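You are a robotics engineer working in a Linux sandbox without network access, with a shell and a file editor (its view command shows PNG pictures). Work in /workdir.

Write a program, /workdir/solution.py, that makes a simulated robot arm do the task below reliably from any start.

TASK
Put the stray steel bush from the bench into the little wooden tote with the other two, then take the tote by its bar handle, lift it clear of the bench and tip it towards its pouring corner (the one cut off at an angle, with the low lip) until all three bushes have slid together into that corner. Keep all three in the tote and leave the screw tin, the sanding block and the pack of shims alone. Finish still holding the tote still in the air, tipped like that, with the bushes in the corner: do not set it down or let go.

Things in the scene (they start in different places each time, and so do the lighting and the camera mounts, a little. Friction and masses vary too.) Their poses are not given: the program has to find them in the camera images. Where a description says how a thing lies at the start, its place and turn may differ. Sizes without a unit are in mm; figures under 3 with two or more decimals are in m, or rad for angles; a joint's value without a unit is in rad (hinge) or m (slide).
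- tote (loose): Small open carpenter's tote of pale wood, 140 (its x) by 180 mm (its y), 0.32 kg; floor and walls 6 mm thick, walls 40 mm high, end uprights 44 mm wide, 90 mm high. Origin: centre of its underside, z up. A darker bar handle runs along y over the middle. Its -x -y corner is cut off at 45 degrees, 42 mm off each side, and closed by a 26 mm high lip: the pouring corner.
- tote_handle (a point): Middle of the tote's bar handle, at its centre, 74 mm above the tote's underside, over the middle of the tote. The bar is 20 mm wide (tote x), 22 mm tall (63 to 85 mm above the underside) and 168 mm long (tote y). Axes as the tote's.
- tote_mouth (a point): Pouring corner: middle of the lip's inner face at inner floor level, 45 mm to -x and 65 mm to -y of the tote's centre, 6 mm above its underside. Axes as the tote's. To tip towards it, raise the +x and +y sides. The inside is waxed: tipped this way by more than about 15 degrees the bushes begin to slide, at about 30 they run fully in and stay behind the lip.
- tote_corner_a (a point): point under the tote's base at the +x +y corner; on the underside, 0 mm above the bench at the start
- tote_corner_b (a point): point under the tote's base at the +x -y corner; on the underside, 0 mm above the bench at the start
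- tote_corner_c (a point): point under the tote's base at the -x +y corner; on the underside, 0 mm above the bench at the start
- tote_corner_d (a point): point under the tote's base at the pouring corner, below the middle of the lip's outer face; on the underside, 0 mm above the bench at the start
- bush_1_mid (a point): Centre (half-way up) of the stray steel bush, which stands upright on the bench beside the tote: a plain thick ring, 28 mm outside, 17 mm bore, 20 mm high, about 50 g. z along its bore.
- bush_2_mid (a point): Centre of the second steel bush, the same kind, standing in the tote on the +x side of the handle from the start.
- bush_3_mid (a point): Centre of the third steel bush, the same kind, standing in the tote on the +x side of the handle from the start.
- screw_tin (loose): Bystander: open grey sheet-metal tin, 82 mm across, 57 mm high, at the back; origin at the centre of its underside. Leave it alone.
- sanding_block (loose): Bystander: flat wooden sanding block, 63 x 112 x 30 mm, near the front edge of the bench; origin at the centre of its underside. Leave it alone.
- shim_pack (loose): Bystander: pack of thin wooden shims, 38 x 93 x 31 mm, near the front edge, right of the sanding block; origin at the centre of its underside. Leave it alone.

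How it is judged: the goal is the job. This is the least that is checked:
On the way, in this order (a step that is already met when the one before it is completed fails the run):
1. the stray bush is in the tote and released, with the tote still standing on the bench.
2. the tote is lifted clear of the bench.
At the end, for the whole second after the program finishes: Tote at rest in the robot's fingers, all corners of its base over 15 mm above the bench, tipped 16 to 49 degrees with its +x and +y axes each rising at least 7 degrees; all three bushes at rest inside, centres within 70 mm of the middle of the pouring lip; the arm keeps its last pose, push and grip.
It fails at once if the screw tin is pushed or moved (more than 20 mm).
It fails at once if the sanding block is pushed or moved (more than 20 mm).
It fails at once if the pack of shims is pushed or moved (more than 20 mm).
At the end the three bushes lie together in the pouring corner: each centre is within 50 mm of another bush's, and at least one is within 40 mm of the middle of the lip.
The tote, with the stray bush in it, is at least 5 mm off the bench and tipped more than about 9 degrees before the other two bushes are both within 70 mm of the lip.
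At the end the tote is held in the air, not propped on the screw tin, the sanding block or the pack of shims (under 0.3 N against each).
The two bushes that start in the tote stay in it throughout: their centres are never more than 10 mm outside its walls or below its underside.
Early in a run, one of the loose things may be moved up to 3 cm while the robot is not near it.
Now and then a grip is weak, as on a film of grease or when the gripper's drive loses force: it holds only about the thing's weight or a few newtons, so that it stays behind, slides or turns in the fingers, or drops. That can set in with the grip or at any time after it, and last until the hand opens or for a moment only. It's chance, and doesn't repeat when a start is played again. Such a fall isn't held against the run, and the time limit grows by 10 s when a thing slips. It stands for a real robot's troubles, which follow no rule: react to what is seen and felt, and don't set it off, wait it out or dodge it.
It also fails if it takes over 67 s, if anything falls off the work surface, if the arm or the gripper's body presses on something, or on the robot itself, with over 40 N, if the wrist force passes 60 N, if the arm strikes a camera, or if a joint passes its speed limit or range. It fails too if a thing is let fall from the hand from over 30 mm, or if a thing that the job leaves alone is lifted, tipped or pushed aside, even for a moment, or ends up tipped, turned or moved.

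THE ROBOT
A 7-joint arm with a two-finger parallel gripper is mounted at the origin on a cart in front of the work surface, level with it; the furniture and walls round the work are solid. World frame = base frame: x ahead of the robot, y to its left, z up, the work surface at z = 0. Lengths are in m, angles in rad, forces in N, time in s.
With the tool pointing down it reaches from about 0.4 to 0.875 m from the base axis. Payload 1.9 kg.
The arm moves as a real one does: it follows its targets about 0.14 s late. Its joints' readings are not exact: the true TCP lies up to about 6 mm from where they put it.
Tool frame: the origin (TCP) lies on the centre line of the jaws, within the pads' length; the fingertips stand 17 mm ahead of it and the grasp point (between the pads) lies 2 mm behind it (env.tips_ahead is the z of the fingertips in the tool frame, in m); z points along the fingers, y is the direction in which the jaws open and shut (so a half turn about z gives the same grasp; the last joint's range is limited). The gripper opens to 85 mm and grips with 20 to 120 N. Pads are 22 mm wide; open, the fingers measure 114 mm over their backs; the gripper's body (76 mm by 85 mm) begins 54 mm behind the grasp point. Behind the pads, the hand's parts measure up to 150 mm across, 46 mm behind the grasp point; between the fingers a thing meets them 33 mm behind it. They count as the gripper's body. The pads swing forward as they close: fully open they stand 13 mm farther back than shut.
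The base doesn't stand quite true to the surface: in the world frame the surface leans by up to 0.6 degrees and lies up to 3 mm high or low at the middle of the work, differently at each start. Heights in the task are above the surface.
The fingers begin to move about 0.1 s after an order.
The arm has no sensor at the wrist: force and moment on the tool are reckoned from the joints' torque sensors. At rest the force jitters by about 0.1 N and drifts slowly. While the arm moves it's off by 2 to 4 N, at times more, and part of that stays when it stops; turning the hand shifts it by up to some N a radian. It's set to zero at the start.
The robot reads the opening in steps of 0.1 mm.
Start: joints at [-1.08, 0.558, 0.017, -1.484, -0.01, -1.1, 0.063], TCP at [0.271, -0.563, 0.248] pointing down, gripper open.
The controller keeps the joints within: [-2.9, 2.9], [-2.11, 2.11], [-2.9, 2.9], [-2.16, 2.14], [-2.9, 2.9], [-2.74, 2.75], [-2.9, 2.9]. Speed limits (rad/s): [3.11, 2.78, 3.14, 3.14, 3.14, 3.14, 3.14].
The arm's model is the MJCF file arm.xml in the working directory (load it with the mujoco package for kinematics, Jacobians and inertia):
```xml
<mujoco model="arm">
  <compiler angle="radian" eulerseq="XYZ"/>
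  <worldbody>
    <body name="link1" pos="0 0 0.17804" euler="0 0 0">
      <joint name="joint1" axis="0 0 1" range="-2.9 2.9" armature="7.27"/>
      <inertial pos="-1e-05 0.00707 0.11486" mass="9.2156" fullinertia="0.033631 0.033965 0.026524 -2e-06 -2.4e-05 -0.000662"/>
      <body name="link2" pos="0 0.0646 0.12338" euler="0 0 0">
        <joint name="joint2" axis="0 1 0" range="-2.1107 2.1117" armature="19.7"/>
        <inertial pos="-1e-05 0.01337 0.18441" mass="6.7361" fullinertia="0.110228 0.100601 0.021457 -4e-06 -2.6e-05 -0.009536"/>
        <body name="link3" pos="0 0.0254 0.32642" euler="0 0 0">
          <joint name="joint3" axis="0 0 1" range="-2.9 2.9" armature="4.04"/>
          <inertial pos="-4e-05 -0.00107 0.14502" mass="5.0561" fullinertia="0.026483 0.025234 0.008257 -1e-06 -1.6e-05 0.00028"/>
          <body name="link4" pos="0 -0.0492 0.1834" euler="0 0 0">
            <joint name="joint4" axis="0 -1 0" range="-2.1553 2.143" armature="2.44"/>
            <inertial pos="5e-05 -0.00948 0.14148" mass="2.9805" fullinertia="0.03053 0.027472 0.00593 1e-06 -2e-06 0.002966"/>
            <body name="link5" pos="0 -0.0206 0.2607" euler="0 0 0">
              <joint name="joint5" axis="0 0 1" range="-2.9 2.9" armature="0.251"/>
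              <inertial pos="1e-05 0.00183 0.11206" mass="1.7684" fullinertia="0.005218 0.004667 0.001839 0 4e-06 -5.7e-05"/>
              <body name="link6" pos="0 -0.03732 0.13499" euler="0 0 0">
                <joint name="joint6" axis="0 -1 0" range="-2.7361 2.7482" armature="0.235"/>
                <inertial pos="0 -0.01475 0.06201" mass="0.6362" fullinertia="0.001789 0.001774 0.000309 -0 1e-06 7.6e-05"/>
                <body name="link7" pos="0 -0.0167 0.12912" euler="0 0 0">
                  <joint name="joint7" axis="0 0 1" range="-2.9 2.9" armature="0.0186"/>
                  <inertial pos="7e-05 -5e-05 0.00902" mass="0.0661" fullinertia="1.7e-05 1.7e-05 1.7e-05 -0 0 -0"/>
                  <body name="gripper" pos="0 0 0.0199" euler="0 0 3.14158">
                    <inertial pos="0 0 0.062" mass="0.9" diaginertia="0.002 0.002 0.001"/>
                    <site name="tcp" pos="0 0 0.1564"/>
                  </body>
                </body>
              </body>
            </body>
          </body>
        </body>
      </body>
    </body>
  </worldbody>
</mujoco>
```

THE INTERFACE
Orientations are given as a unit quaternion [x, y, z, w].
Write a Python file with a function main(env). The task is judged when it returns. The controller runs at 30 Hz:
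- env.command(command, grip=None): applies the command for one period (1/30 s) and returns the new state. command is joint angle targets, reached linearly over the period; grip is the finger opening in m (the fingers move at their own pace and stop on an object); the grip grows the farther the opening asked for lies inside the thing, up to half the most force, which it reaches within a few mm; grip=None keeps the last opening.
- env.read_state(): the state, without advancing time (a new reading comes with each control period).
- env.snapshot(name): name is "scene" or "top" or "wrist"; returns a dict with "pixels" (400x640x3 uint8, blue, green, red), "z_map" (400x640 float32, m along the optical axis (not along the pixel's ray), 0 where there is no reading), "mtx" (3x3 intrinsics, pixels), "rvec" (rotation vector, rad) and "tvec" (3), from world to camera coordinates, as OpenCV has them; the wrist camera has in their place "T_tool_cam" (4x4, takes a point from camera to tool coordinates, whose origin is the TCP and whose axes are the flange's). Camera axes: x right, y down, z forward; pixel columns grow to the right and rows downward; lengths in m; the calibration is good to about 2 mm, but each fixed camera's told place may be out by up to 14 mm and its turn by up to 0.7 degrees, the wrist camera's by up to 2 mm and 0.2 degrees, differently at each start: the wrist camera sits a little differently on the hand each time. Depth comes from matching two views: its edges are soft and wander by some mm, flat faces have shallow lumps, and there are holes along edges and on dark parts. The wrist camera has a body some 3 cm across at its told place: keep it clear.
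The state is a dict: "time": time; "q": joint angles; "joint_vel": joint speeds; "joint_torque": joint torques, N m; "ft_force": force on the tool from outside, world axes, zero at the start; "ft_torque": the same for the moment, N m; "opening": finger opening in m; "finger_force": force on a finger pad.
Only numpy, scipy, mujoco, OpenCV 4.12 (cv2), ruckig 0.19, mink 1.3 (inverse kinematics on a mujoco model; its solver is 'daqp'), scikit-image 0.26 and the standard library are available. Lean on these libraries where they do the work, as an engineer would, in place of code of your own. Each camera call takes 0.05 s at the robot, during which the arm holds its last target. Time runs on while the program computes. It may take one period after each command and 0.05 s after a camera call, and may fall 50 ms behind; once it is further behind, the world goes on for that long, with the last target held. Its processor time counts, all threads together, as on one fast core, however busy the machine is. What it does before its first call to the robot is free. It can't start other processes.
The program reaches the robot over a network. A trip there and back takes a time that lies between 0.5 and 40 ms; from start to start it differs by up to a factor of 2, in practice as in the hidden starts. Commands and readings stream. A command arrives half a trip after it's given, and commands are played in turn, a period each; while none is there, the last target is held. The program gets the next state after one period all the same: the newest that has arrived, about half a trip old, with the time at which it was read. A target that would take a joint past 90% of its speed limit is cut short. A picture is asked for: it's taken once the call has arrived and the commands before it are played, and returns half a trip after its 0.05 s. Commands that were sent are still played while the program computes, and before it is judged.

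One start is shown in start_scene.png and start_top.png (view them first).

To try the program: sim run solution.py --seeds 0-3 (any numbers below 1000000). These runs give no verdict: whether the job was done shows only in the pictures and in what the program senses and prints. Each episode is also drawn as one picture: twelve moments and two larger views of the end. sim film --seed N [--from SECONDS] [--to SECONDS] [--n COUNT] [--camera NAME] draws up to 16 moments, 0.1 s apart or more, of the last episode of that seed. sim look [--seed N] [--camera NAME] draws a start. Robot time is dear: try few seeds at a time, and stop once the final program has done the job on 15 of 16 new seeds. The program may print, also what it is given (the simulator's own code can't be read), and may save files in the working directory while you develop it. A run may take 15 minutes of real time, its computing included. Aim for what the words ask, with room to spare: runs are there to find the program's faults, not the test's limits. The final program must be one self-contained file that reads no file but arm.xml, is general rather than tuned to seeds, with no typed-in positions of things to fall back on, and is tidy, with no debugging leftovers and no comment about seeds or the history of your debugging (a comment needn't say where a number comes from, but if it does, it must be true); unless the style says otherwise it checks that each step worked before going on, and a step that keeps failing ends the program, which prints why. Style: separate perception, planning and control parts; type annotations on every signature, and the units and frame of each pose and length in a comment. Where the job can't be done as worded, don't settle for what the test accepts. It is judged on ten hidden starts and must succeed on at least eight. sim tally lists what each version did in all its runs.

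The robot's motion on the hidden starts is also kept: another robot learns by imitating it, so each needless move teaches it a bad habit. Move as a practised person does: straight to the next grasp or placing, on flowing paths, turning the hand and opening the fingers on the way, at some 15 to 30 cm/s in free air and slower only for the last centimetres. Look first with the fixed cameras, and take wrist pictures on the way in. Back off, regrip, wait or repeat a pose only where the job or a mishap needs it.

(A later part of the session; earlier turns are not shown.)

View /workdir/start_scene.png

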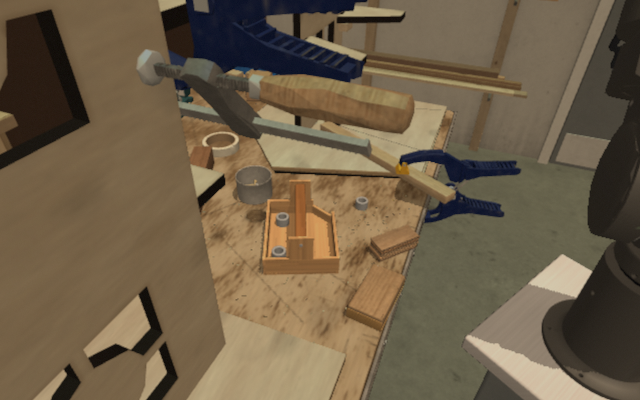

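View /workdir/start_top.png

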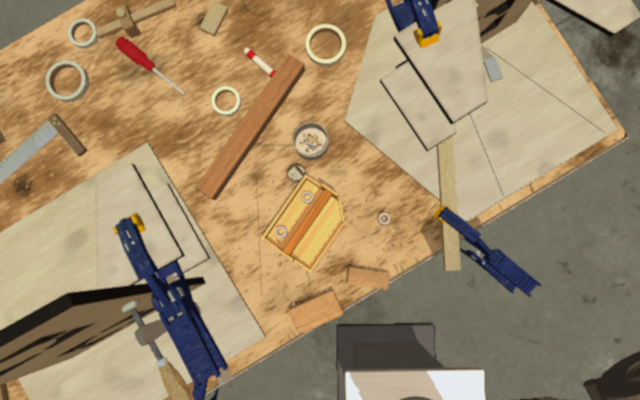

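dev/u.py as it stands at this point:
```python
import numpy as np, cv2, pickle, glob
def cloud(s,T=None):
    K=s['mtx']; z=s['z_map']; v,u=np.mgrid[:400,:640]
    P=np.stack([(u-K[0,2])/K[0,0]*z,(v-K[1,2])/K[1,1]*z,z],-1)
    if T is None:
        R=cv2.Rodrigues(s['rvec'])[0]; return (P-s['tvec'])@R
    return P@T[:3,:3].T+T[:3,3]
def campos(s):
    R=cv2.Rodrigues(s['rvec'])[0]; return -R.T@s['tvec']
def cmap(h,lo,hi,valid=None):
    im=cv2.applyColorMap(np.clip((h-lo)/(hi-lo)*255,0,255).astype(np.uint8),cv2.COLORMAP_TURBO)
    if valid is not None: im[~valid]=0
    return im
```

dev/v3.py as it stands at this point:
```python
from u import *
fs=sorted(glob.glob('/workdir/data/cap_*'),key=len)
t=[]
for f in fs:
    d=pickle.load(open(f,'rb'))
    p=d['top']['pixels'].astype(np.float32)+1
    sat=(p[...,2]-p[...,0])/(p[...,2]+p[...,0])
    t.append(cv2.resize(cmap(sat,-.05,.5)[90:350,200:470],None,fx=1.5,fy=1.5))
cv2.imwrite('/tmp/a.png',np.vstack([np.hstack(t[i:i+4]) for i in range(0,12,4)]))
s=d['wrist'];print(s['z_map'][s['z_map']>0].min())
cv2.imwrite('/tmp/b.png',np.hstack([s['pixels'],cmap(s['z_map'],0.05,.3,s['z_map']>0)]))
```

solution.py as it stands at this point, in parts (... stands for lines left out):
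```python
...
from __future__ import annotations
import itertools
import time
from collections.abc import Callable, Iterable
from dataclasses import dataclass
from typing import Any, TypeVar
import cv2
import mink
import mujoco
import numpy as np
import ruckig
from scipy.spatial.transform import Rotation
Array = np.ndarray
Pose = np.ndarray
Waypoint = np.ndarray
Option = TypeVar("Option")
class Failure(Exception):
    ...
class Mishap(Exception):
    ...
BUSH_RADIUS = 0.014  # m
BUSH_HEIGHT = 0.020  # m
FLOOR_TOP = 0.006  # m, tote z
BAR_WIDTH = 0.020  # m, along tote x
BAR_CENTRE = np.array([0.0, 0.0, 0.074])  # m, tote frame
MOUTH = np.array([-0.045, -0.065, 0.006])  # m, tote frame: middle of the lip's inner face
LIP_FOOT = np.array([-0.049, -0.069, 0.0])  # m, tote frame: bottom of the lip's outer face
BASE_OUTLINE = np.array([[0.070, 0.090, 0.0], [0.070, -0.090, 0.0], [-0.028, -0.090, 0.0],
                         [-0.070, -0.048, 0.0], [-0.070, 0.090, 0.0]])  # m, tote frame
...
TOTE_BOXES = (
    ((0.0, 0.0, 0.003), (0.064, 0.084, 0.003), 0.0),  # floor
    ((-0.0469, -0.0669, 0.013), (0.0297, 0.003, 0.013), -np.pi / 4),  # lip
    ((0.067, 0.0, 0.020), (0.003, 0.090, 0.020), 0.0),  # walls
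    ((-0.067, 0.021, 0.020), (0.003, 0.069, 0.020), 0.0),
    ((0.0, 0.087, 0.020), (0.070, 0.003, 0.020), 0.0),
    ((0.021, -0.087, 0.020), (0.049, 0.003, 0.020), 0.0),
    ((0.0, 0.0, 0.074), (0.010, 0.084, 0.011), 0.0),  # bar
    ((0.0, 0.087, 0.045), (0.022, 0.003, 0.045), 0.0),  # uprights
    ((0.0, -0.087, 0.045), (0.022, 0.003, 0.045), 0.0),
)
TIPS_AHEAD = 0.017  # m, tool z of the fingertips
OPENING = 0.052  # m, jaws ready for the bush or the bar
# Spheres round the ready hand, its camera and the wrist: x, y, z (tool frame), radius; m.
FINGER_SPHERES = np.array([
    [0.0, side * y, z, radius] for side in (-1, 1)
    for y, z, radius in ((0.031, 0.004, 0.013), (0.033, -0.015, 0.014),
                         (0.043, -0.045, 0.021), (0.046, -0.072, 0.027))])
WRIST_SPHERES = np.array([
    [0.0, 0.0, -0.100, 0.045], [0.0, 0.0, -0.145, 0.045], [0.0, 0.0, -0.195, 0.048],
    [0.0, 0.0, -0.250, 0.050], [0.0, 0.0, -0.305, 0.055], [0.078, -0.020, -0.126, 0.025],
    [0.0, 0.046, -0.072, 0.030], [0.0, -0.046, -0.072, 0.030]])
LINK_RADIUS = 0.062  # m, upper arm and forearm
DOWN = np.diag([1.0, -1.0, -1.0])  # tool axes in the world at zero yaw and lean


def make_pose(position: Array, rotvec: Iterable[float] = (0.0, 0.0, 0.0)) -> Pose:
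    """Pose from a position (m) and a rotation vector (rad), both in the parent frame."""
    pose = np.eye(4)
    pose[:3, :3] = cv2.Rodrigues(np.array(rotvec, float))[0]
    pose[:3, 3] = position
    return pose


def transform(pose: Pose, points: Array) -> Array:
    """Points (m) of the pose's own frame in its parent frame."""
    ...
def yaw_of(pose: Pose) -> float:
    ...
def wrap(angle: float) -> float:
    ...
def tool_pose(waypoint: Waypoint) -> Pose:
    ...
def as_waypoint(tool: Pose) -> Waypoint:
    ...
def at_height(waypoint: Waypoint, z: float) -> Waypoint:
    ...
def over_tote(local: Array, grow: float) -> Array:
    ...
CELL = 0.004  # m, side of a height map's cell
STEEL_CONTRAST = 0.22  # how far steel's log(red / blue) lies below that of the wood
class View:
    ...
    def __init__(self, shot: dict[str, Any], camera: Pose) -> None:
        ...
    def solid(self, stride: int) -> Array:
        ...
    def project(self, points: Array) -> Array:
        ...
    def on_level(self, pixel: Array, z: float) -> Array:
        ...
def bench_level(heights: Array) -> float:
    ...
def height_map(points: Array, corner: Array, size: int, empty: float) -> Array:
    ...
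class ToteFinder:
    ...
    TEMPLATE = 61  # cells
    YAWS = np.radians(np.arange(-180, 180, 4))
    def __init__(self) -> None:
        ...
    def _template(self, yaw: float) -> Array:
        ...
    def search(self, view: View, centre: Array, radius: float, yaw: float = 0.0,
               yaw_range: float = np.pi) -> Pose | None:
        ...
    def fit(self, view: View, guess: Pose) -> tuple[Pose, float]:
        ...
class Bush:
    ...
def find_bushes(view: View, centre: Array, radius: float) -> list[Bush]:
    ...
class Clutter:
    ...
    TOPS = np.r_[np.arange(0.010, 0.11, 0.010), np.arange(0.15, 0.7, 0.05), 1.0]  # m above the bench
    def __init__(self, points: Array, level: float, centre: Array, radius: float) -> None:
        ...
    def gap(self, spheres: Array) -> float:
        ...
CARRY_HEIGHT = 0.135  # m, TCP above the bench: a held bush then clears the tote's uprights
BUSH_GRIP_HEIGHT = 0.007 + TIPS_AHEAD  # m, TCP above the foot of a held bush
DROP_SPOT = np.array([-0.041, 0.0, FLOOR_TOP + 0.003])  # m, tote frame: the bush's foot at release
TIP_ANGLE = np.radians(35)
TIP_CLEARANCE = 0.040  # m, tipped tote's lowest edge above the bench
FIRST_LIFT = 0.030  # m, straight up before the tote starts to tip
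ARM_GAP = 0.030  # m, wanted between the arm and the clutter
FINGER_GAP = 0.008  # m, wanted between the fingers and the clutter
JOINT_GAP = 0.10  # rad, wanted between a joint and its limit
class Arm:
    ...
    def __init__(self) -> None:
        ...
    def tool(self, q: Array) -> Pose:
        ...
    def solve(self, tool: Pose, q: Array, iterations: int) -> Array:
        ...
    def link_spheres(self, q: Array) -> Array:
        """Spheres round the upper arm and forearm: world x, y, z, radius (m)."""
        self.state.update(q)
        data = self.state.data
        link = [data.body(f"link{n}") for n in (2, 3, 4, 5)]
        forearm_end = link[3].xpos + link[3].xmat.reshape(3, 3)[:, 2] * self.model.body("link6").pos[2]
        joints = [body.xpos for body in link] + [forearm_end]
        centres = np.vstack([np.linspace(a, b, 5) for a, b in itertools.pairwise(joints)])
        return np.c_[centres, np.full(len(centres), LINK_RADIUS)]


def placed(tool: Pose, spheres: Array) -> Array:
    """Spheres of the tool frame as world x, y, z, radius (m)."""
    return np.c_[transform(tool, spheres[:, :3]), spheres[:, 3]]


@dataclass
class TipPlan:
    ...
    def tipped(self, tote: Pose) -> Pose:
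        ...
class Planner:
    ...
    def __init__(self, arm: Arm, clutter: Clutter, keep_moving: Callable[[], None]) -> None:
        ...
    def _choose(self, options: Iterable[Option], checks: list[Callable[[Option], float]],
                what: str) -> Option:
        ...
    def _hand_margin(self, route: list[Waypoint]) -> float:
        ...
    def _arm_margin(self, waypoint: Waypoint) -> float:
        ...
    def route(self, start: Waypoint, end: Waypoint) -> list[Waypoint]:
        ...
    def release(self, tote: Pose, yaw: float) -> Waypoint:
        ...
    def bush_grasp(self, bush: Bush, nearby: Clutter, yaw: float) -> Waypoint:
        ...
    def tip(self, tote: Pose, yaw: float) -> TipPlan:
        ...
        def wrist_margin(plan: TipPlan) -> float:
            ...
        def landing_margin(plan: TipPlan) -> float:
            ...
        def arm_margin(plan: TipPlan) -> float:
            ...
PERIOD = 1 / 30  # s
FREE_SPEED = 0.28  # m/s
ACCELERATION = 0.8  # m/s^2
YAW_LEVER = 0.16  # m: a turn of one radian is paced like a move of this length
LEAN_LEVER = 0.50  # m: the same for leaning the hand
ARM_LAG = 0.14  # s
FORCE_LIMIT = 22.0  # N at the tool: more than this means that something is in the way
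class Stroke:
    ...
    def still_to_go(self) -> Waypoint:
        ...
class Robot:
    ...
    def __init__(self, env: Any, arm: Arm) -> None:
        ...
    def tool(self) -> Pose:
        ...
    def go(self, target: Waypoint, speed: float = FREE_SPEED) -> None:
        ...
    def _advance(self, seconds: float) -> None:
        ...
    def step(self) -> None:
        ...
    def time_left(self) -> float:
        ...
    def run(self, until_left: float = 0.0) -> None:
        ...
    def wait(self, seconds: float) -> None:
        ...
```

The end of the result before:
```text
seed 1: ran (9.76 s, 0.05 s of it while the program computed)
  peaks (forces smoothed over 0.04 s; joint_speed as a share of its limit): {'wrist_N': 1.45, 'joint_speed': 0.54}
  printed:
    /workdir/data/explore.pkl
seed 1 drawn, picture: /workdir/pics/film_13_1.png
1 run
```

```bash
cd /workdir; cat > dev/t3.py <<'E'
import sys,os; os.chdir('/workdir'); sys.path.insert(0,'/workdir'); sys.path.insert(0,'/workdir/dev')
from u import *; import solution as S, time
np.set_printoptions(precision=4,suppress=True,linewidth=200)
log,shots=pickle.load(open('data/explore.pkl','rb'));arm=S.Arm();F=S.ToteFinder()
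ts=np.array([l[2]['time'] for l in log]);Q=np.array([l[2]['q'] for l in log]);C=np.array([l[0] for l in log])
print('cpu',np.mean([l[3] for l in log]),'err end',Q[-1]-C[-1])
pm=np.array([arm.tool(q)[:3,3] for q in Q]);pc=np.array([arm.tool(q)[:3,3] for q in C])
for i in range(55,112,2): print(i,round(ts[i],3),pc[i],pm[i],round(np.linalg.norm(pm[i]-pm[i-1])/(ts[i]-ts[i-1]+1e-9),3),log[i][2]['ft_force'].round(1))
ims=[]
for n,s,a,b,i in shots:
    if n!='wrist':continue
    print('shot',round(a['time'],3),round(b['time'],3),'next',round(ts[min(i,len(ts)-1)],3),'v',np.linalg.norm(arm.tool(b['q'])[:3,3]-arm.tool(a['q'])[:3,3])/(b['time']-a['time']))
    for back in (0,.025,.05):
        q=b['q']-b['joint_vel']*back
        t0=time.process_time()
        v=S.View(s,arm.tool(q)@s['T_tool_cam'])
        B=S.find_bushes(v,np.array([.473,.094]),.06);t1=time.process_time()
        T=F.search(v,np.array([.52,.24]),.06,.77,.25);t2=time.process_time()
        if T is not None: T,sc=F.fit(v,T)
        print('   ',back,[x.foot for x in B],None if T is None else (T[:3,3],np.degrees(S.Rotation.from_matrix(T[:3,:3]).as_euler('xyz')).round(1),round(sc,2)),np.round([t1-t0,t2-t1,time.process_time()-t2],3))
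    im=s['pixels'].copy()
    if T is not None:
        for c,h,tu in S.TOTE_BOXES:
            p=S.transform(T@S.make_pose(c,(0,0,tu)),np.array([[1,1,1],[1,-1,1],[-1,-1,1],[-1,1,1]])*h)
            cv2.polylines(im,[v.project(p).round().astype(np.int32)],True,(255,0,0))
    ims.append(im)
    last=[cmap(v.warmth,-.1,1.),cmap(v.points[...,2],-.01,.1,v.valid)]
ims+=last
cv2.imwrite('/tmp/a.png',np.vstack([np.hstack(ims[i:i+3]) for i in (1,4,7,10)]))
E
OMP_NUM_THREADS=1 python dev/t3.py
```

View /tmp/a.png

View /workdir/pics/film_13_1.png

```text
cpu 0.00013631343062200943 err end [ 0.0023  0.001  -0.0037  0.0028  0.0036 -0.0023 -0.0021]
55 1.933 [ 0.4008 -0.1367  0.1838] [ 0.3873 -0.1806  0.1902] 0.282 [2.2 1.5 0.3]
57 2.0 [ 0.4062 -0.119   0.1812] [ 0.3928 -0.1629  0.1879] 0.281 [1.8 1.9 1.4]
59 2.067 [ 0.4116 -0.1014  0.1785] [ 0.3985 -0.1452  0.1862] 0.279 [ 1.1  0.8 -1.2]
61 2.217 [ 0.417  -0.0837  0.1759] [ 0.4094 -0.1101  0.1826] 0.177 [ 2.   2.6 -0.3]
63 2.283 [ 0.4224 -0.066   0.1733] [ 0.4121 -0.1013  0.1813] 0.141 [1.  1.9 0. ]
65 2.35 [ 0.4278 -0.0483  0.1706] [ 0.4158 -0.0895  0.1795] 0.205 [ 2.2  2.  -0.3]
67 2.417 [ 0.4331 -0.0307  0.168 ] [ 0.4195 -0.0741  0.1767] 0.249 [1.6 2.8 0.7]
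69 2.558 [ 0.4385 -0.013   0.1654] [ 0.4247 -0.0386  0.1689] 0.259 [ 1.9  4.6 -0.2]
71 2.625 [0.4439 0.0047 0.1627] [ 0.4272 -0.0274  0.1667] 0.155 [ 1.4  3.6 -0.4]
73 2.692 [0.4493 0.0224 0.1601] [ 0.4308 -0.0168  0.1654] 0.182 [ 1.3  2.2 -0. ]
75 2.758 [0.4547 0.0398 0.1575] [ 0.4357 -0.0032  0.1638] 0.232 [ 1.5  2.3 -0.3]
77 2.825 [0.4595 0.0558 0.1551] [0.4411 0.013  0.1615] 0.263 [ 1.7  3.2 -0.1]
79 2.975 [0.4636 0.0691 0.1531] [0.451  0.0459 0.1558] 0.163 [0.8 4.5 0. ]
81 3.042 [0.4666 0.079  0.1516] [0.4543 0.0536 0.1547] 0.13 [1.3 3.3 0.5]
83 3.108 [0.4686 0.0856 0.1507] [0.4589 0.0632 0.1539] 0.168 [ 1.2  3.5 -0.2]
85 3.258 [0.4697 0.0889 0.1502] [0.4663 0.0831 0.151 ] 0.098 [ 2.4  4.3 -0.2]
87 3.325 [0.47   0.0899 0.15  ] [0.4675 0.0871 0.1502] 0.055 [1.1 4.1 0.3]
89 3.392 [0.47 0.09 0.15] [0.4686 0.0892 0.1501] 0.03 [0.7 4.2 0.3]
91 3.542 [0.47 0.09 0.15] [0.4703 0.0889 0.1503] 0.008 [ 1.1  5.  -0.3]
93 3.608 [0.47 0.09 0.15] [0.4702 0.0892 0.1502] 0.007 [ 1.4  5.2 -0.1]
95 3.675 [0.47 0.09 0.15] [0.4702 0.0894 0.1502] 0.003 [ 1.4  4.9 -0.1]
97 3.742 [0.47 0.09 0.15] [0.4702 0.0895 0.1502] 0.001 [ 1.5  5.1 -0.4]
99 3.808 [0.47 0.09 0.15] [0.4702 0.0896 0.1502] 0.001 [ 1.2  5.2 -0.6]
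101 3.875 [0.47 0.09 0.15] [0.4701 0.0897 0.1501] 0.002 [ 1.5  5.4 -0.5]
103 3.942 [0.47 0.09 0.15] [0.4701 0.0898 0.1501] 0.002 [ 1.6  5.2 -0.3]
105 4.25 [0.47 0.09 0.15] [0.47 0.09 0.15] 0.001 [ 1.4  5.2 -0.5]
107 4.317 [0.4702 0.0908 0.1499] [0.47 0.09 0.15] 0.0 [ 1.4  5.2 -0.4]
109 4.383 [0.4708 0.0936 0.1497] [0.47   0.0901 0.15  ] 0.002 [ 1.3  5.3 -0.7]
111 4.45 [0.4722 0.0996 0.1493] [0.4702 0.0905 0.15  ] 0.009 [ 1.   4.4 -0.8]
shot 2.067 2.15 next 2.183 v 0.27760681143696253
    0 [array([0.4867, 0.0996, 0.0023])] None [0.017 0.008 0.   ]
    0.025 [] None [0.012 0.006 0.   ]
    0.05 [] None [0.01  0.006 0.   ]
shot 2.45 2.525 next 2.558 v 0.2662096459814467
    0 [] None [0.011 0.006 0.   ]
    0.025 [] None [0.01  0.006 0.   ]
    0.05 [] None [0.011 0.006 0.   ]
shot 2.825 2.908 next 2.942 v 0.26523158424759086
    0 [array([0.5121, 0.0839, 0.0009])] (array([0.5309, 0.2365, 0.0015]), array([ 0.3,  0. , 46.3]), 0.96) [0.011 0.006 0.01 ]
    0.025 [array([0.5113, 0.078 , 0.0019])] (array([0.5311, 0.2299, 0.0025]), array([ 0.2,  0.1, 45.8]), 0.97) [0.011 0.006 0.005]
    0.05 [] (array([0.5313, 0.2232, 0.0035]), array([ 0.2,  0.1, 45.2]), 0.96) [0.01  0.006 0.005]
shot 3.108 3.192 next 3.225 v 0.1646053075812807
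    0 [array([0.5119, 0.0755, 0.0019])] (array([0.5322, 0.2301, 0.0027]), array([ 0.3,  0. , 45.8]), 0.95) [0.012 0.006 0.005]
    0.025 [array([0.5105, 0.0717, 0.0024])] (array([0.532 , 0.2261, 0.0032]), array([ 0.2,  0.1, 45.4]), 0.94) [0.011 0.006 0.005]
    0.05 [array([0.5092, 0.0679, 0.0029])] (array([0.5317, 0.2222, 0.0037]), array([ 0.3,  0. , 45.1]), 0.95) [0.012 0.006 0.005]
shot 3.392 3.475 next 3.508 v 0.014851136272539702
    0 [array([0.5081, 0.0647, 0.0032])] (array([0.5318, 0.22  , 0.0036]), array([ 0.2,  0.1, 45.1]), 0.94) [0.011 0.006 0.005]
    0.025 [array([0.5078, 0.0649, 0.0031])] (array([0.5315, 0.2203, 0.0036]), array([ 0.3,  0.2, 45.1]), 0.94) [0.01  0.006 0.004]
    0.05 [array([0.5075, 0.0652, 0.003 ])] (array([0.5312, 0.2205, 0.0036]), array([ 0.4,  0.2, 45. ]), 0.94) [0.011 0.006 0.004]
shot 3.975 4.058 next 4.25 v 0.0009174956915078031
    0 [array([0.5079, 0.0651, 0.0029])] (array([0.5314, 0.2202, 0.0037]), array([ 0.2,  0. , 45. ]), 0.95) [0.01  0.006 0.005]
    0.025 [array([0.5079, 0.0651, 0.003 ])] (array([0.5313, 0.2203, 0.0037]), array([ 0.3,  0. , 44.9]), 0.94) [0.011 0.006 0.005]
    0.05 [array([0.508 , 0.065 , 0.0031])] (array([0.5314, 0.2201, 0.0038]), array([ 0.2,  0. , 44.9]), 0.94) [0.011 0.006 0.005]
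shot 4.75 4.825 next 4.858 v 0.23895118813973265
    0 [array([0.514 , 0.0767, 0.0019])] (array([0.5275, 0.235 , 0.0028]), array([ 0.3, -0.1, 48.7]), 0.94) [0.01  0.006 0.004]
    0.025 [array([0.5106, 0.0698, 0.0024])] (array([0.5288, 0.2277, 0.0032]), array([ 0.4, -0. , 46.9]), 0.93) [0.011 0.006 0.005]
    0.05 [array([0.5071, 0.063 , 0.0029])] (array([0.5302, 0.22  , 0.0035]), array([ 0.3,  0. , 45.3]), 0.93) [0.011 0.006 0.004]
shot 5.125 5.208 next 5.242 v 0.18043208711723652
    0 [] (array([0.5306, 0.2308, 0.0022]), array([ 0.4,  0. , 47.7]), 0.91) [0.01  0.006 0.005]
    0.025 [] (array([0.5306, 0.2261, 0.0027]), array([ 0.3,  0. , 46.8]), 0.91) [0.009 0.006 0.005]
    0.05 [] (array([0.5304, 0.2216, 0.0033]), array([ 0.3,  0. , 45.8]), 0.91) [0.009 0.007 0.004]
shot 5.908 5.983 next 6.175 v 0.00018731610430340587
    0 [] (array([0.5301, 0.2185, 0.0033]), array([ 0.3,  0.1, 44.9]), 0.91) [0.009 0.007 0.005]
    0.025 [] (array([0.53  , 0.2185, 0.0034]), array([ 0.4,  0.2, 45. ]), 0.92) [0.01  0.006 0.005]
    0.05 [] (array([0.53  , 0.2186, 0.0034]), array([ 0.4,  0.2, 44.9]), 0.91) [0.008 0.007 0.005]
shot 7.275 7.358 next 7.392 v 0.020226162253848563
    0 [array([0.4932, 0.0643, 0.0021])] (array([0.5309, 0.2212, 0.0033]), array([ 0.6, -0.1, 40.4]), 0.91) [0.01  0.006 0.006]
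    0.025 [array([0.4976, 0.0636, 0.002 ])] (array([0.5309, 0.2215, 0.0032]), array([ 0.5, -0.1, 41.9]), 0.93) [0.01  0.006 0.005]
    0.05 [array([0.5018, 0.0632, 0.002 ])] (array([0.531 , 0.2217, 0.0032]), array([ 0.5, -0. , 43.5]), 0.94) [0.011 0.006 0.005]
shot 8.158 8.242 next 8.158 v 0.0022545744764356965
    0 [array([0.5065, 0.0633, 0.002 ])] (array([0.5318, 0.2218, 0.0032]), array([ 0.4, -0.2, 44.8]), 0.93) [0.011 0.006 0.006]
    0.025 [array([0.5065, 0.0633, 0.002 ])] (array([0.5318, 0.2218, 0.0032]), array([ 0.5, -0.2, 44.7]), 0.93) [0.013 0.006 0.006]
    0.05 [array([0.5067, 0.0632, 0.0021])] (array([0.5318, 0.2219, 0.0033]), array([ 0.5, -0.2, 44.8]), 0.93) [0.011 0.006 0.006]
```

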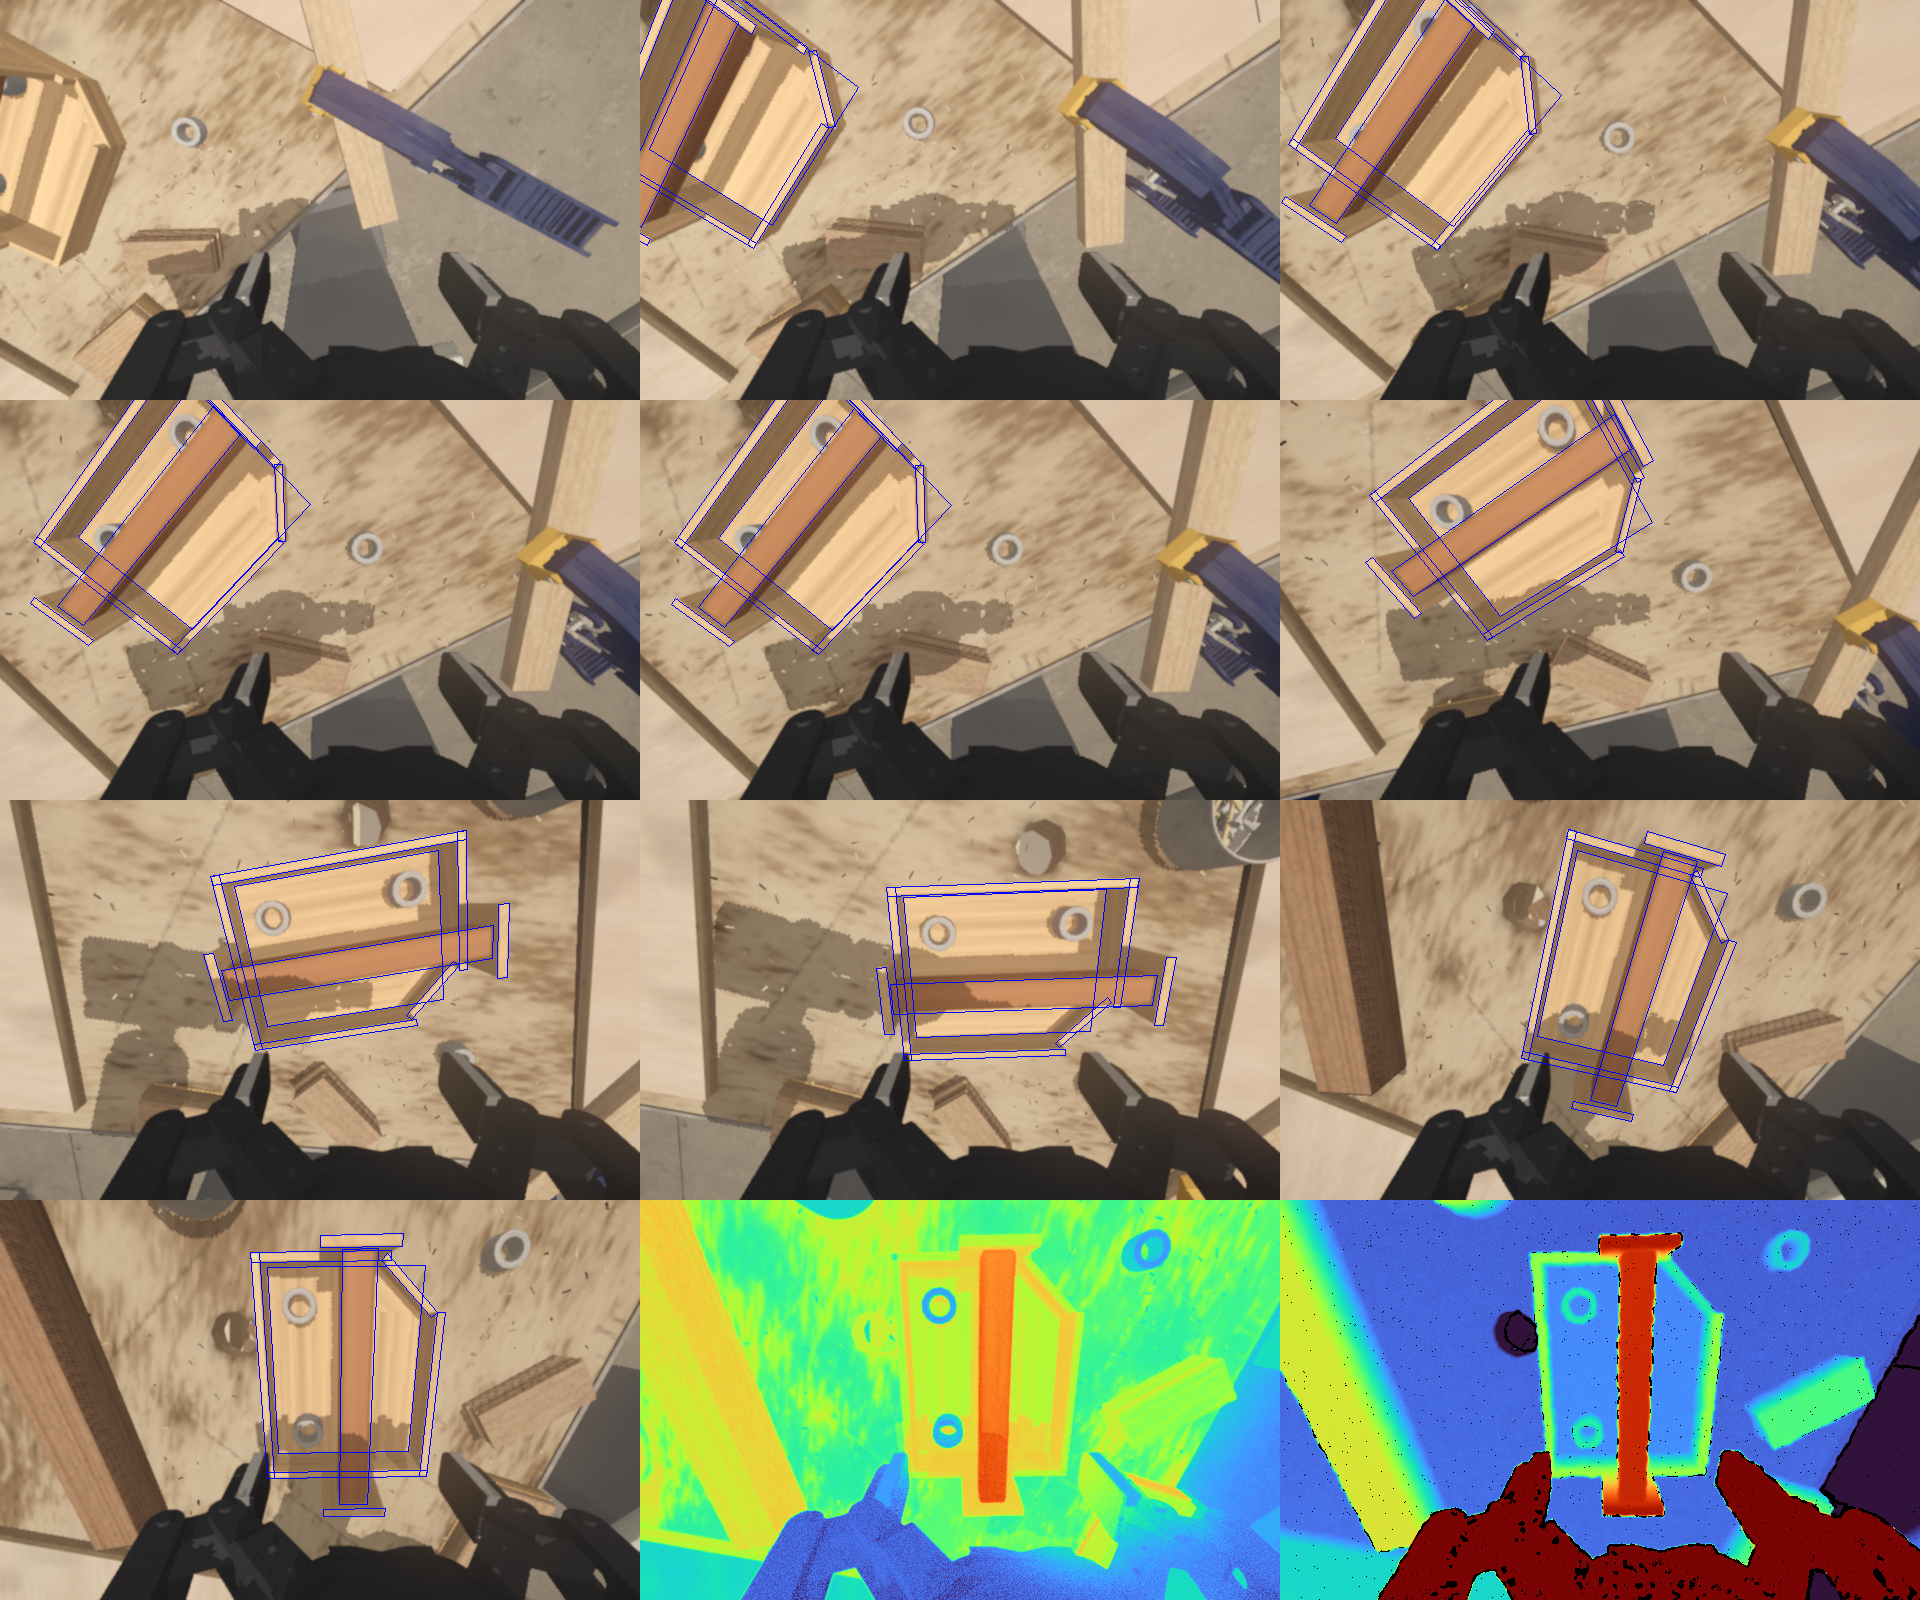

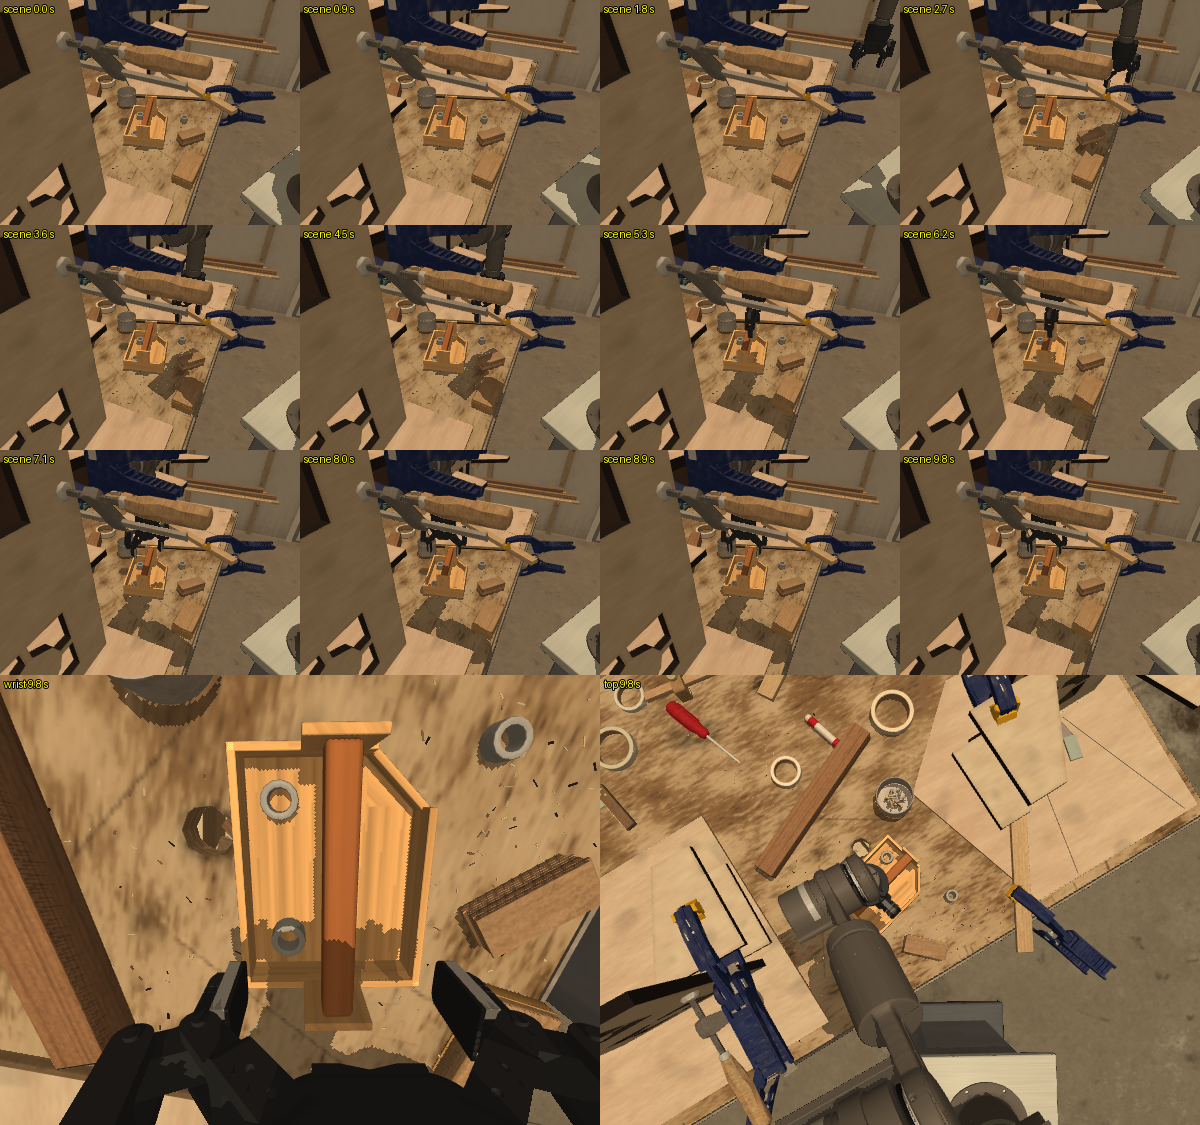

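```bash
cd /workdir; cat > dev/t4.py <<'E'
import sys,os; os.chdir('/workdir'); sys.path.insert(0,'/workdir'); sys.path.insert(0,'/workdir/dev')
from u import *; import solution as S
log,shots=pickle.load(open('data/explore.pkl','rb'));arm=S.Arm()
im=np.zeros((1000,1600,3),np.uint8)
base=None
for n,s,a,b,i in shots:
    if n=='wrist' or i==0:continue
    v=S.View(s,np.linalg.inv(S.make_pose(s['tvec'],s['rvec'])))
    v.valid&=v.warmth<.35
    P=v.solid(1)
    if n=='top':P=P+[.013,-.02,.010]
    else: continue
    P=P[P[:,2]>.2]
    arm.tool(b['q']);d=arm.state.data
    for k,name in enumerate(('link3','link4','link5','link6')):
        L=(P-d.body(name).xpos)@d.body(name).xmat.reshape(3,3)*1000
        L=L[(abs(L[:,0])<90)&(abs(L[:,1])<190)&(L[:,2]>-150)&(L[:,2]<340)]
        im[(700-L[:,2]*2).astype(int).clip(0,999),(200+400*k+L[:,1]*2).astype(int).clip(0,1599)]=cmap(abs(L[None,:,0]),0,90)[0] if len(L) else 0
for z in range(-150,350,50): cv2.line(im,(0,700-2*z),(1600,700-2*z),(90,90,90));cv2.putText(im,str(z),(0,700-2*z),0,.4,(255,255,255))
for k in range(4):
    for y in range(-50,100,50): cv2.line(im,(200+400*k+2*y,0),(200+400*k+2*y,1000),(90,90,90));cv2.putText(im,str(y),(200+400*k+2*y,990),0,.4,(255,255,255))
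cv2.imwrite('/tmp/a.png',im)
cv2.imwrite('/tmp/b.png',np.hstack([s['pixels'] for n,s,a,b,i in shots if n=='top' and i]))
E
python dev/t4.py
```

View /tmp/a.png

View /tmp/b.png

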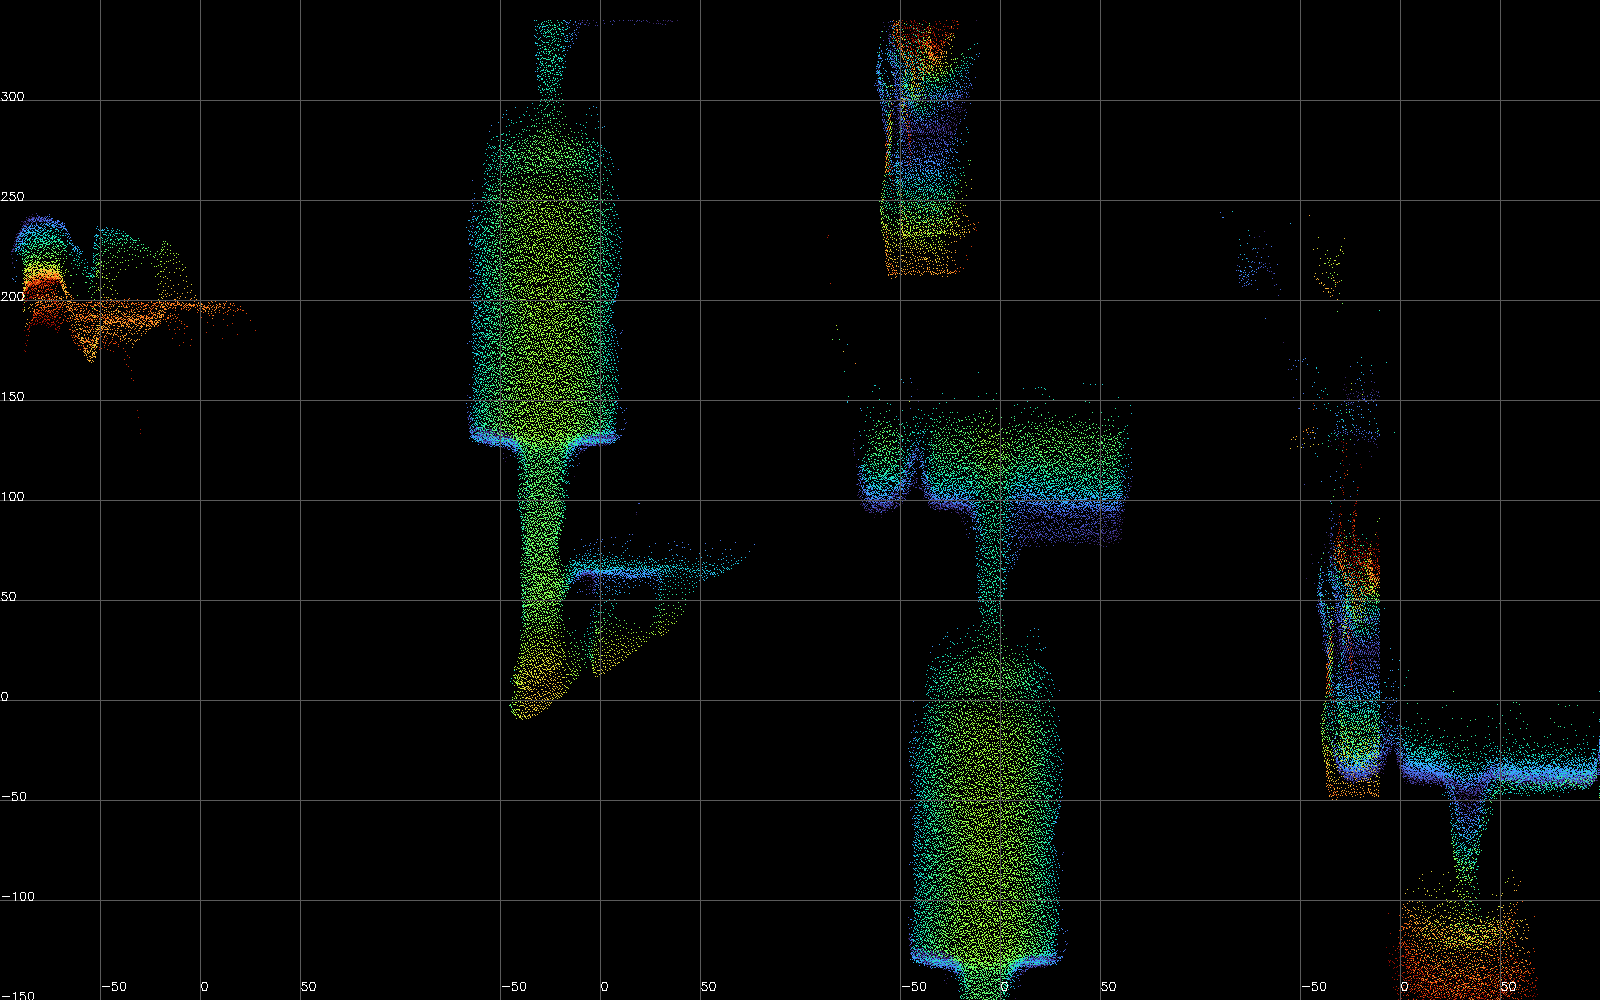

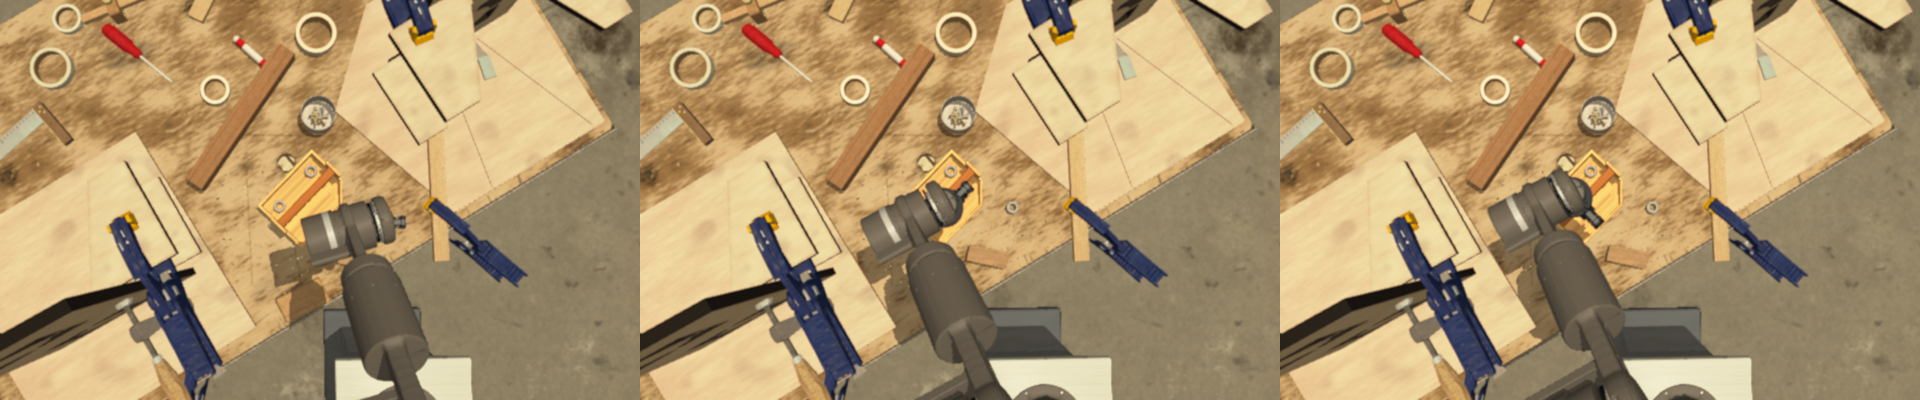

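```bash
cd /workdir; python - <<'E'
import re
s=open('solution.py').read()
a=s.index('WRIST_SPHERES = np.array(['); b=s.index('DOWN = ')
s=s[:a]+'''WRIST_SPHERES = np.array([
    [0.0, 0.0, -0.105, 0.043], [0.0, 0.0, -0.150, 0.043], [0.0, 0.0, -0.200, 0.043],
    [0.0, 0.0, -0.250, 0.043], [0.0, 0.0, -0.305, 0.048], [0.078, -0.020, -0.126, 0.025],
    [0.0, 0.046, -0.072, 0.027], [0.0, -0.046, -0.072, 0.027]])
# Spheres round the arm: x, y, z (the link's frame), radius; m.
LINK_SPHERES = {
    "link2": np.array([[0.0, 0.025, z, 0.070] for z in (0.10, 0.18, 0.26, 0.34, 0.42)]),
    "link3": np.array([[0.0, y, 0.183, 0.075] for y in (-0.05, 0.02)]),
    "link4": np.array([[0.0, -0.021, z, 0.048] for z in (0.07, 0.13, 0.18, 0.23, 0.28, 0.33)]),
    "link5": np.array([[0.0, y, 0.135, 0.052] for y in (-0.005, 0.040)]),
}
'''+s[b:]
a=s.index('        data = self.state.data'); b=s.index('def placed')
s=s[:a]+'''        return np.vstack([placed(self.state.get_transform_frame_to_world(link, "body").as_matrix(), spheres)
                          for link, spheres in LINK_SPHERES.items()])


'''+s[b:]
open('solution.py','w').write(s)
E
cat > dev/t5.py <<'E'
import sys,os; os.chdir('/workdir'); sys.path.insert(0,'/workdir'); sys.path.insert(0,'/workdir/dev')
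from u import *; import solution as S, time
np.set_printoptions(precision=3,suppress=True,linewidth=200)
from scipy.spatial import cKDTree
fs=sorted(glob.glob('/workdir/data/cap_*'),key=len)
F=S.ToteFinder();arm=S.Arm();t=[]
for f in fs:
    d=pickle.load(open(f,'rb'));s=d['top']
    v=S.View(s,np.linalg.inv(S.make_pose(s['tvec'],s['rvec'])))
    T=F.search(v,np.array([.55,.2]),.3)
    P=v.solid(1); q=d['state']['q']
    P=P[(np.hypot(P[:,0],P[:,1])>.35)&(P[:,2]>.15)]
    C=S.Clutter(P,T[2,3],np.array([.5,.1]),.55)
    p=S.transform(T,S.DROP_SPOT+[0,0,.024]);print(p,round(np.degrees(S.yaw_of(T))))
    for lean in (0,.1):
      out=[]
      for sw in(-.6,-.3,0,.3,.6):
        arm.posture.set_target(np.array([0,0,sw,0,0,0,0.]))
        g=[]
        for z in(p[2],T[2,3]+.135):
            w=np.array([p[0],p[1],z,lean,0,S.yaw_of(T)])
            q=arm.solve(S.tool_pose(w),np.array([.5,.5,0,-1.8,0,-.85,0]),12);g.append(C.gap(arm.link_spheres(q)))
        out.append('%.3f %.3f q4 %.2f q3 %.2f|'%(*g,q[3],q[2]))
      print('   ',*out)
E
python dev/t5.py
```

```text
[0.507 0.294 0.051] -40
    0.002 -0.000 q4 -1.58 q3 -0.41| -0.004 -0.004 q4 -1.62 q3 -0.26| -0.006 -0.006 q4 -1.66 q3 -0.11| -0.004 -0.005 q4 -1.71 q3 0.05| -0.002 0.002 q4 -1.75 q3 0.21|
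    0.017 0.027 q4 -1.62 q3 -0.38| 0.025 0.026 q4 -1.66 q3 -0.23| 0.023 0.022 q4 -1.70 q3 -0.08| 0.022 0.025 q4 -1.74 q3 0.08| 0.024 0.027 q4 -1.79 q3 0.24|
[0.493 0.292 0.026] -36
    0.005 0.006 q4 -1.64 q3 -0.39| 0.005 0.002 q4 -1.68 q3 -0.25| 0.003 0.005 q4 -1.72 q3 -0.11| 0.003 0.006 q4 -1.76 q3 0.04| 0.010 0.013 q4 -1.81 q3 0.20|
    0.026 0.036 q4 -1.68 q3 -0.36| 0.034 0.030 q4 -1.71 q3 -0.22| 0.031 0.030 q4 -1.76 q3 -0.07| 0.034 0.033 q4 -1.80 q3 0.08| 0.035 0.039 q4 -1.84 q3 0.23|
[0.502 0.219 0.036] 12
    0.033 0.059 q4 -1.72 q3 -0.33| 0.055 0.059 q4 -1.76 q3 -0.18| 0.060 0.060 q4 -1.81 q3 -0.02| 0.062 0.062 q4 -1.85 q3 0.14| 0.068 0.069 q4 -1.90 q3 0.31|
    0.054 0.089 q4 -1.74 q3 -0.30| 0.079 0.089 q4 -1.79 q3 -0.15| 0.087 0.090 q4 -1.83 q3 0.01| 0.089 0.092 q4 -1.88 q3 0.17| 0.094 0.094 q4 -1.92 q3 0.34|
[0.513 0.304 0.042] -52
    -0.006 -0.010 q4 -1.56 q3 -0.42| -0.010 -0.013 q4 -1.59 q3 -0.28| -0.012 -0.014 q4 -1.63 q3 -0.13| -0.013 -0.011 q4 -1.68 q3 0.02| -0.010 -0.010 q4 -1.72 q3 0.17|
    0.009 0.022 q4 -1.59 q3 -0.39| 0.019 0.014 q4 -1.63 q3 -0.25| 0.014 0.014 q4 -1.67 q3 -0.10| 0.012 0.014 q4 -1.71 q3 0.05| 0.017 0.016 q4 -1.76 q3 0.20|
[0.489 0.212 0.027] 44
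    0.067 0.085 q4 -1.78 q3 -0.28| 0.087 0.087 q4 -1.83 q3 -0.13| 0.089 0.089 q4 -1.87 q3 0.02| 0.094 0.095 q4 -1.92 q3 0.18| 0.100 0.097 q4 -1.96 q3 0.35|
    0.092 0.119 q4 -1.81 q3 -0.25| 0.116 0.117 q4 -1.85 q3 -0.10| 0.119 0.119 q4 -1.89 q3 0.06| 0.121 0.121 q4 -1.94 q3 0.22| 0.123 0.123 q4 -1.99 q3 0.38|
[0.497 0.313 0.029] -24
    -0.023 -0.022 q4 -1.60 q3 -0.37| -0.024 -0.023 q4 -1.64 q3 -0.23| -0.023 -0.023 q4 -1.68 q3 -0.08| -0.022 -0.022 q4 -1.73 q3 0.07| -0.016 -0.016 q4 -1.77 q3 0.23|
    0.006 0.008 q4 -1.64 q3 -0.34| 0.006 0.001 q4 -1.68 q3 -0.20| 0.003 0.001 q4 -1.72 q3 -0.05| 0.003 0.007 q4 -1.77 q3 0.11| 0.010 0.009 q4 -1.81 q3 0.26|
[0.551 0.258 0.031] -56
    -0.016 0.051 q4 -1.52 q3 -0.42| 0.008 0.061 q4 -1.56 q3 -0.28| 0.032 0.061 q4 -1.60 q3 -0.14| 0.056 0.059 q4 -1.64 q3 0.01| 0.061 0.058 q4 -1.69 q3 0.16|
    -0.000 0.062 q4 -1.55 q3 -0.39| 0.030 0.087 q4 -1.59 q3 -0.25| 0.057 0.089 q4 -1.63 q3 -0.10| 0.083 0.089 q4 -1.68 q3 0.05| 0.085 0.086 q4 -1.72 q3 0.20|
[0.419 0.286 0.035] -48
    -0.010 -0.009 q4 -1.81 q3 -0.42| -0.008 -0.006 q4 -1.85 q3 -0.29| -0.002 -0.006 q4 -1.88 q3 -0.15| -0.004 -0.003 q4 -1.93 q3 -0.00| -0.002 -0.000 q4 -1.97 q3 0.15|
    0.017 0.017 q4 -1.85 q3 -0.39| 0.017 0.023 q4 -1.88 q3 -0.25| 0.023 0.024 q4 -1.92 q3 -0.11| 0.024 0.023 q4 -1.96 q3 0.04| 0.021 0.021 q4 -2.01 q3 0.19|
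[0.469 0.324 0.038] -36
    -0.041 -0.043 q4 -1.64 q3 -0.40| -0.046 -0.048 q4 -1.68 q3 -0.25| -0.044 -0.043 q4 -1.72 q3 -0.11| -0.038 -0.032 q4 -1.76 q3 0.05| -0.026 -0.021 q4 -1.81 q3 0.20|
    -0.013 -0.018 q4 -1.68 q3 -0.37| -0.020 -0.018 q4 -1.72 q3 -0.22| -0.018 -0.016 q4 -1.76 q3 -0.07| -0.016 -0.011 q4 -1.81 q3 0.08| -0.006 -0.002 q4 -1.85 q3 0.23|
[0.519 0.234 0.023] -32
    0.013 0.068 q4 -1.65 q3 -0.39| 0.036 0.066 q4 -1.69 q3 -0.24| 0.060 0.062 q4 -1.73 q3 -0.10| 0.065 0.062 q4 -1.78 q3 0.05| 0.065 0.069 q4 -1.82 q3 0.21|
    0.033 0.089 q4 -1.68 q3 -0.36| 0.062 0.096 q4 -1.72 q3 -0.21| 0.087 0.093 q4 -1.76 q3 -0.06| 0.091 0.093 q4 -1.80 q3 0.09| 0.091 0.094 q4 -1.85 q3 0.25|
[0.438 0.195 0.048] 12
    0.064 0.071 q4 -1.89 q3 -0.35| 0.073 0.071 q4 -1.94 q3 -0.20| 0.071 0.071 q4 -1.98 q3 -0.04| 0.071 0.071 q4 -2.03 q3 0.14| 0.073 0.075 q4 -2.07 q3 0.31|
    0.081 0.101 q4 -1.92 q3 -0.32| 0.103 0.103 q4 -1.96 q3 -0.16| 0.100 0.101 q4 -2.00 q3 0.00| 0.097 0.097 q4 -2.05 q3 0.17| 0.101 0.099 q4 -2.09 q3 0.35|
[0.478 0.279 0.049] 12
    0.021 0.020 q4 -1.70 q3 -0.34| 0.022 0.022 q4 -1.74 q3 -0.18| 0.025 0.025 q4 -1.78 q3 -0.02| 0.033 0.032 q4 -1.83 q3 0.15| 0.041 0.042 q4 -1.88 q3 0.32|
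    0.051 0.050 q4 -1.73 q3 -0.31| 0.049 0.053 q4 -1.77 q3 -0.15| 0.051 0.054 q4 -1.82 q3 0.01| 0.057 0.057 q4 -1.86 q3 0.18| 0.064 0.064 q4 -1.91 q3 0.35|
```

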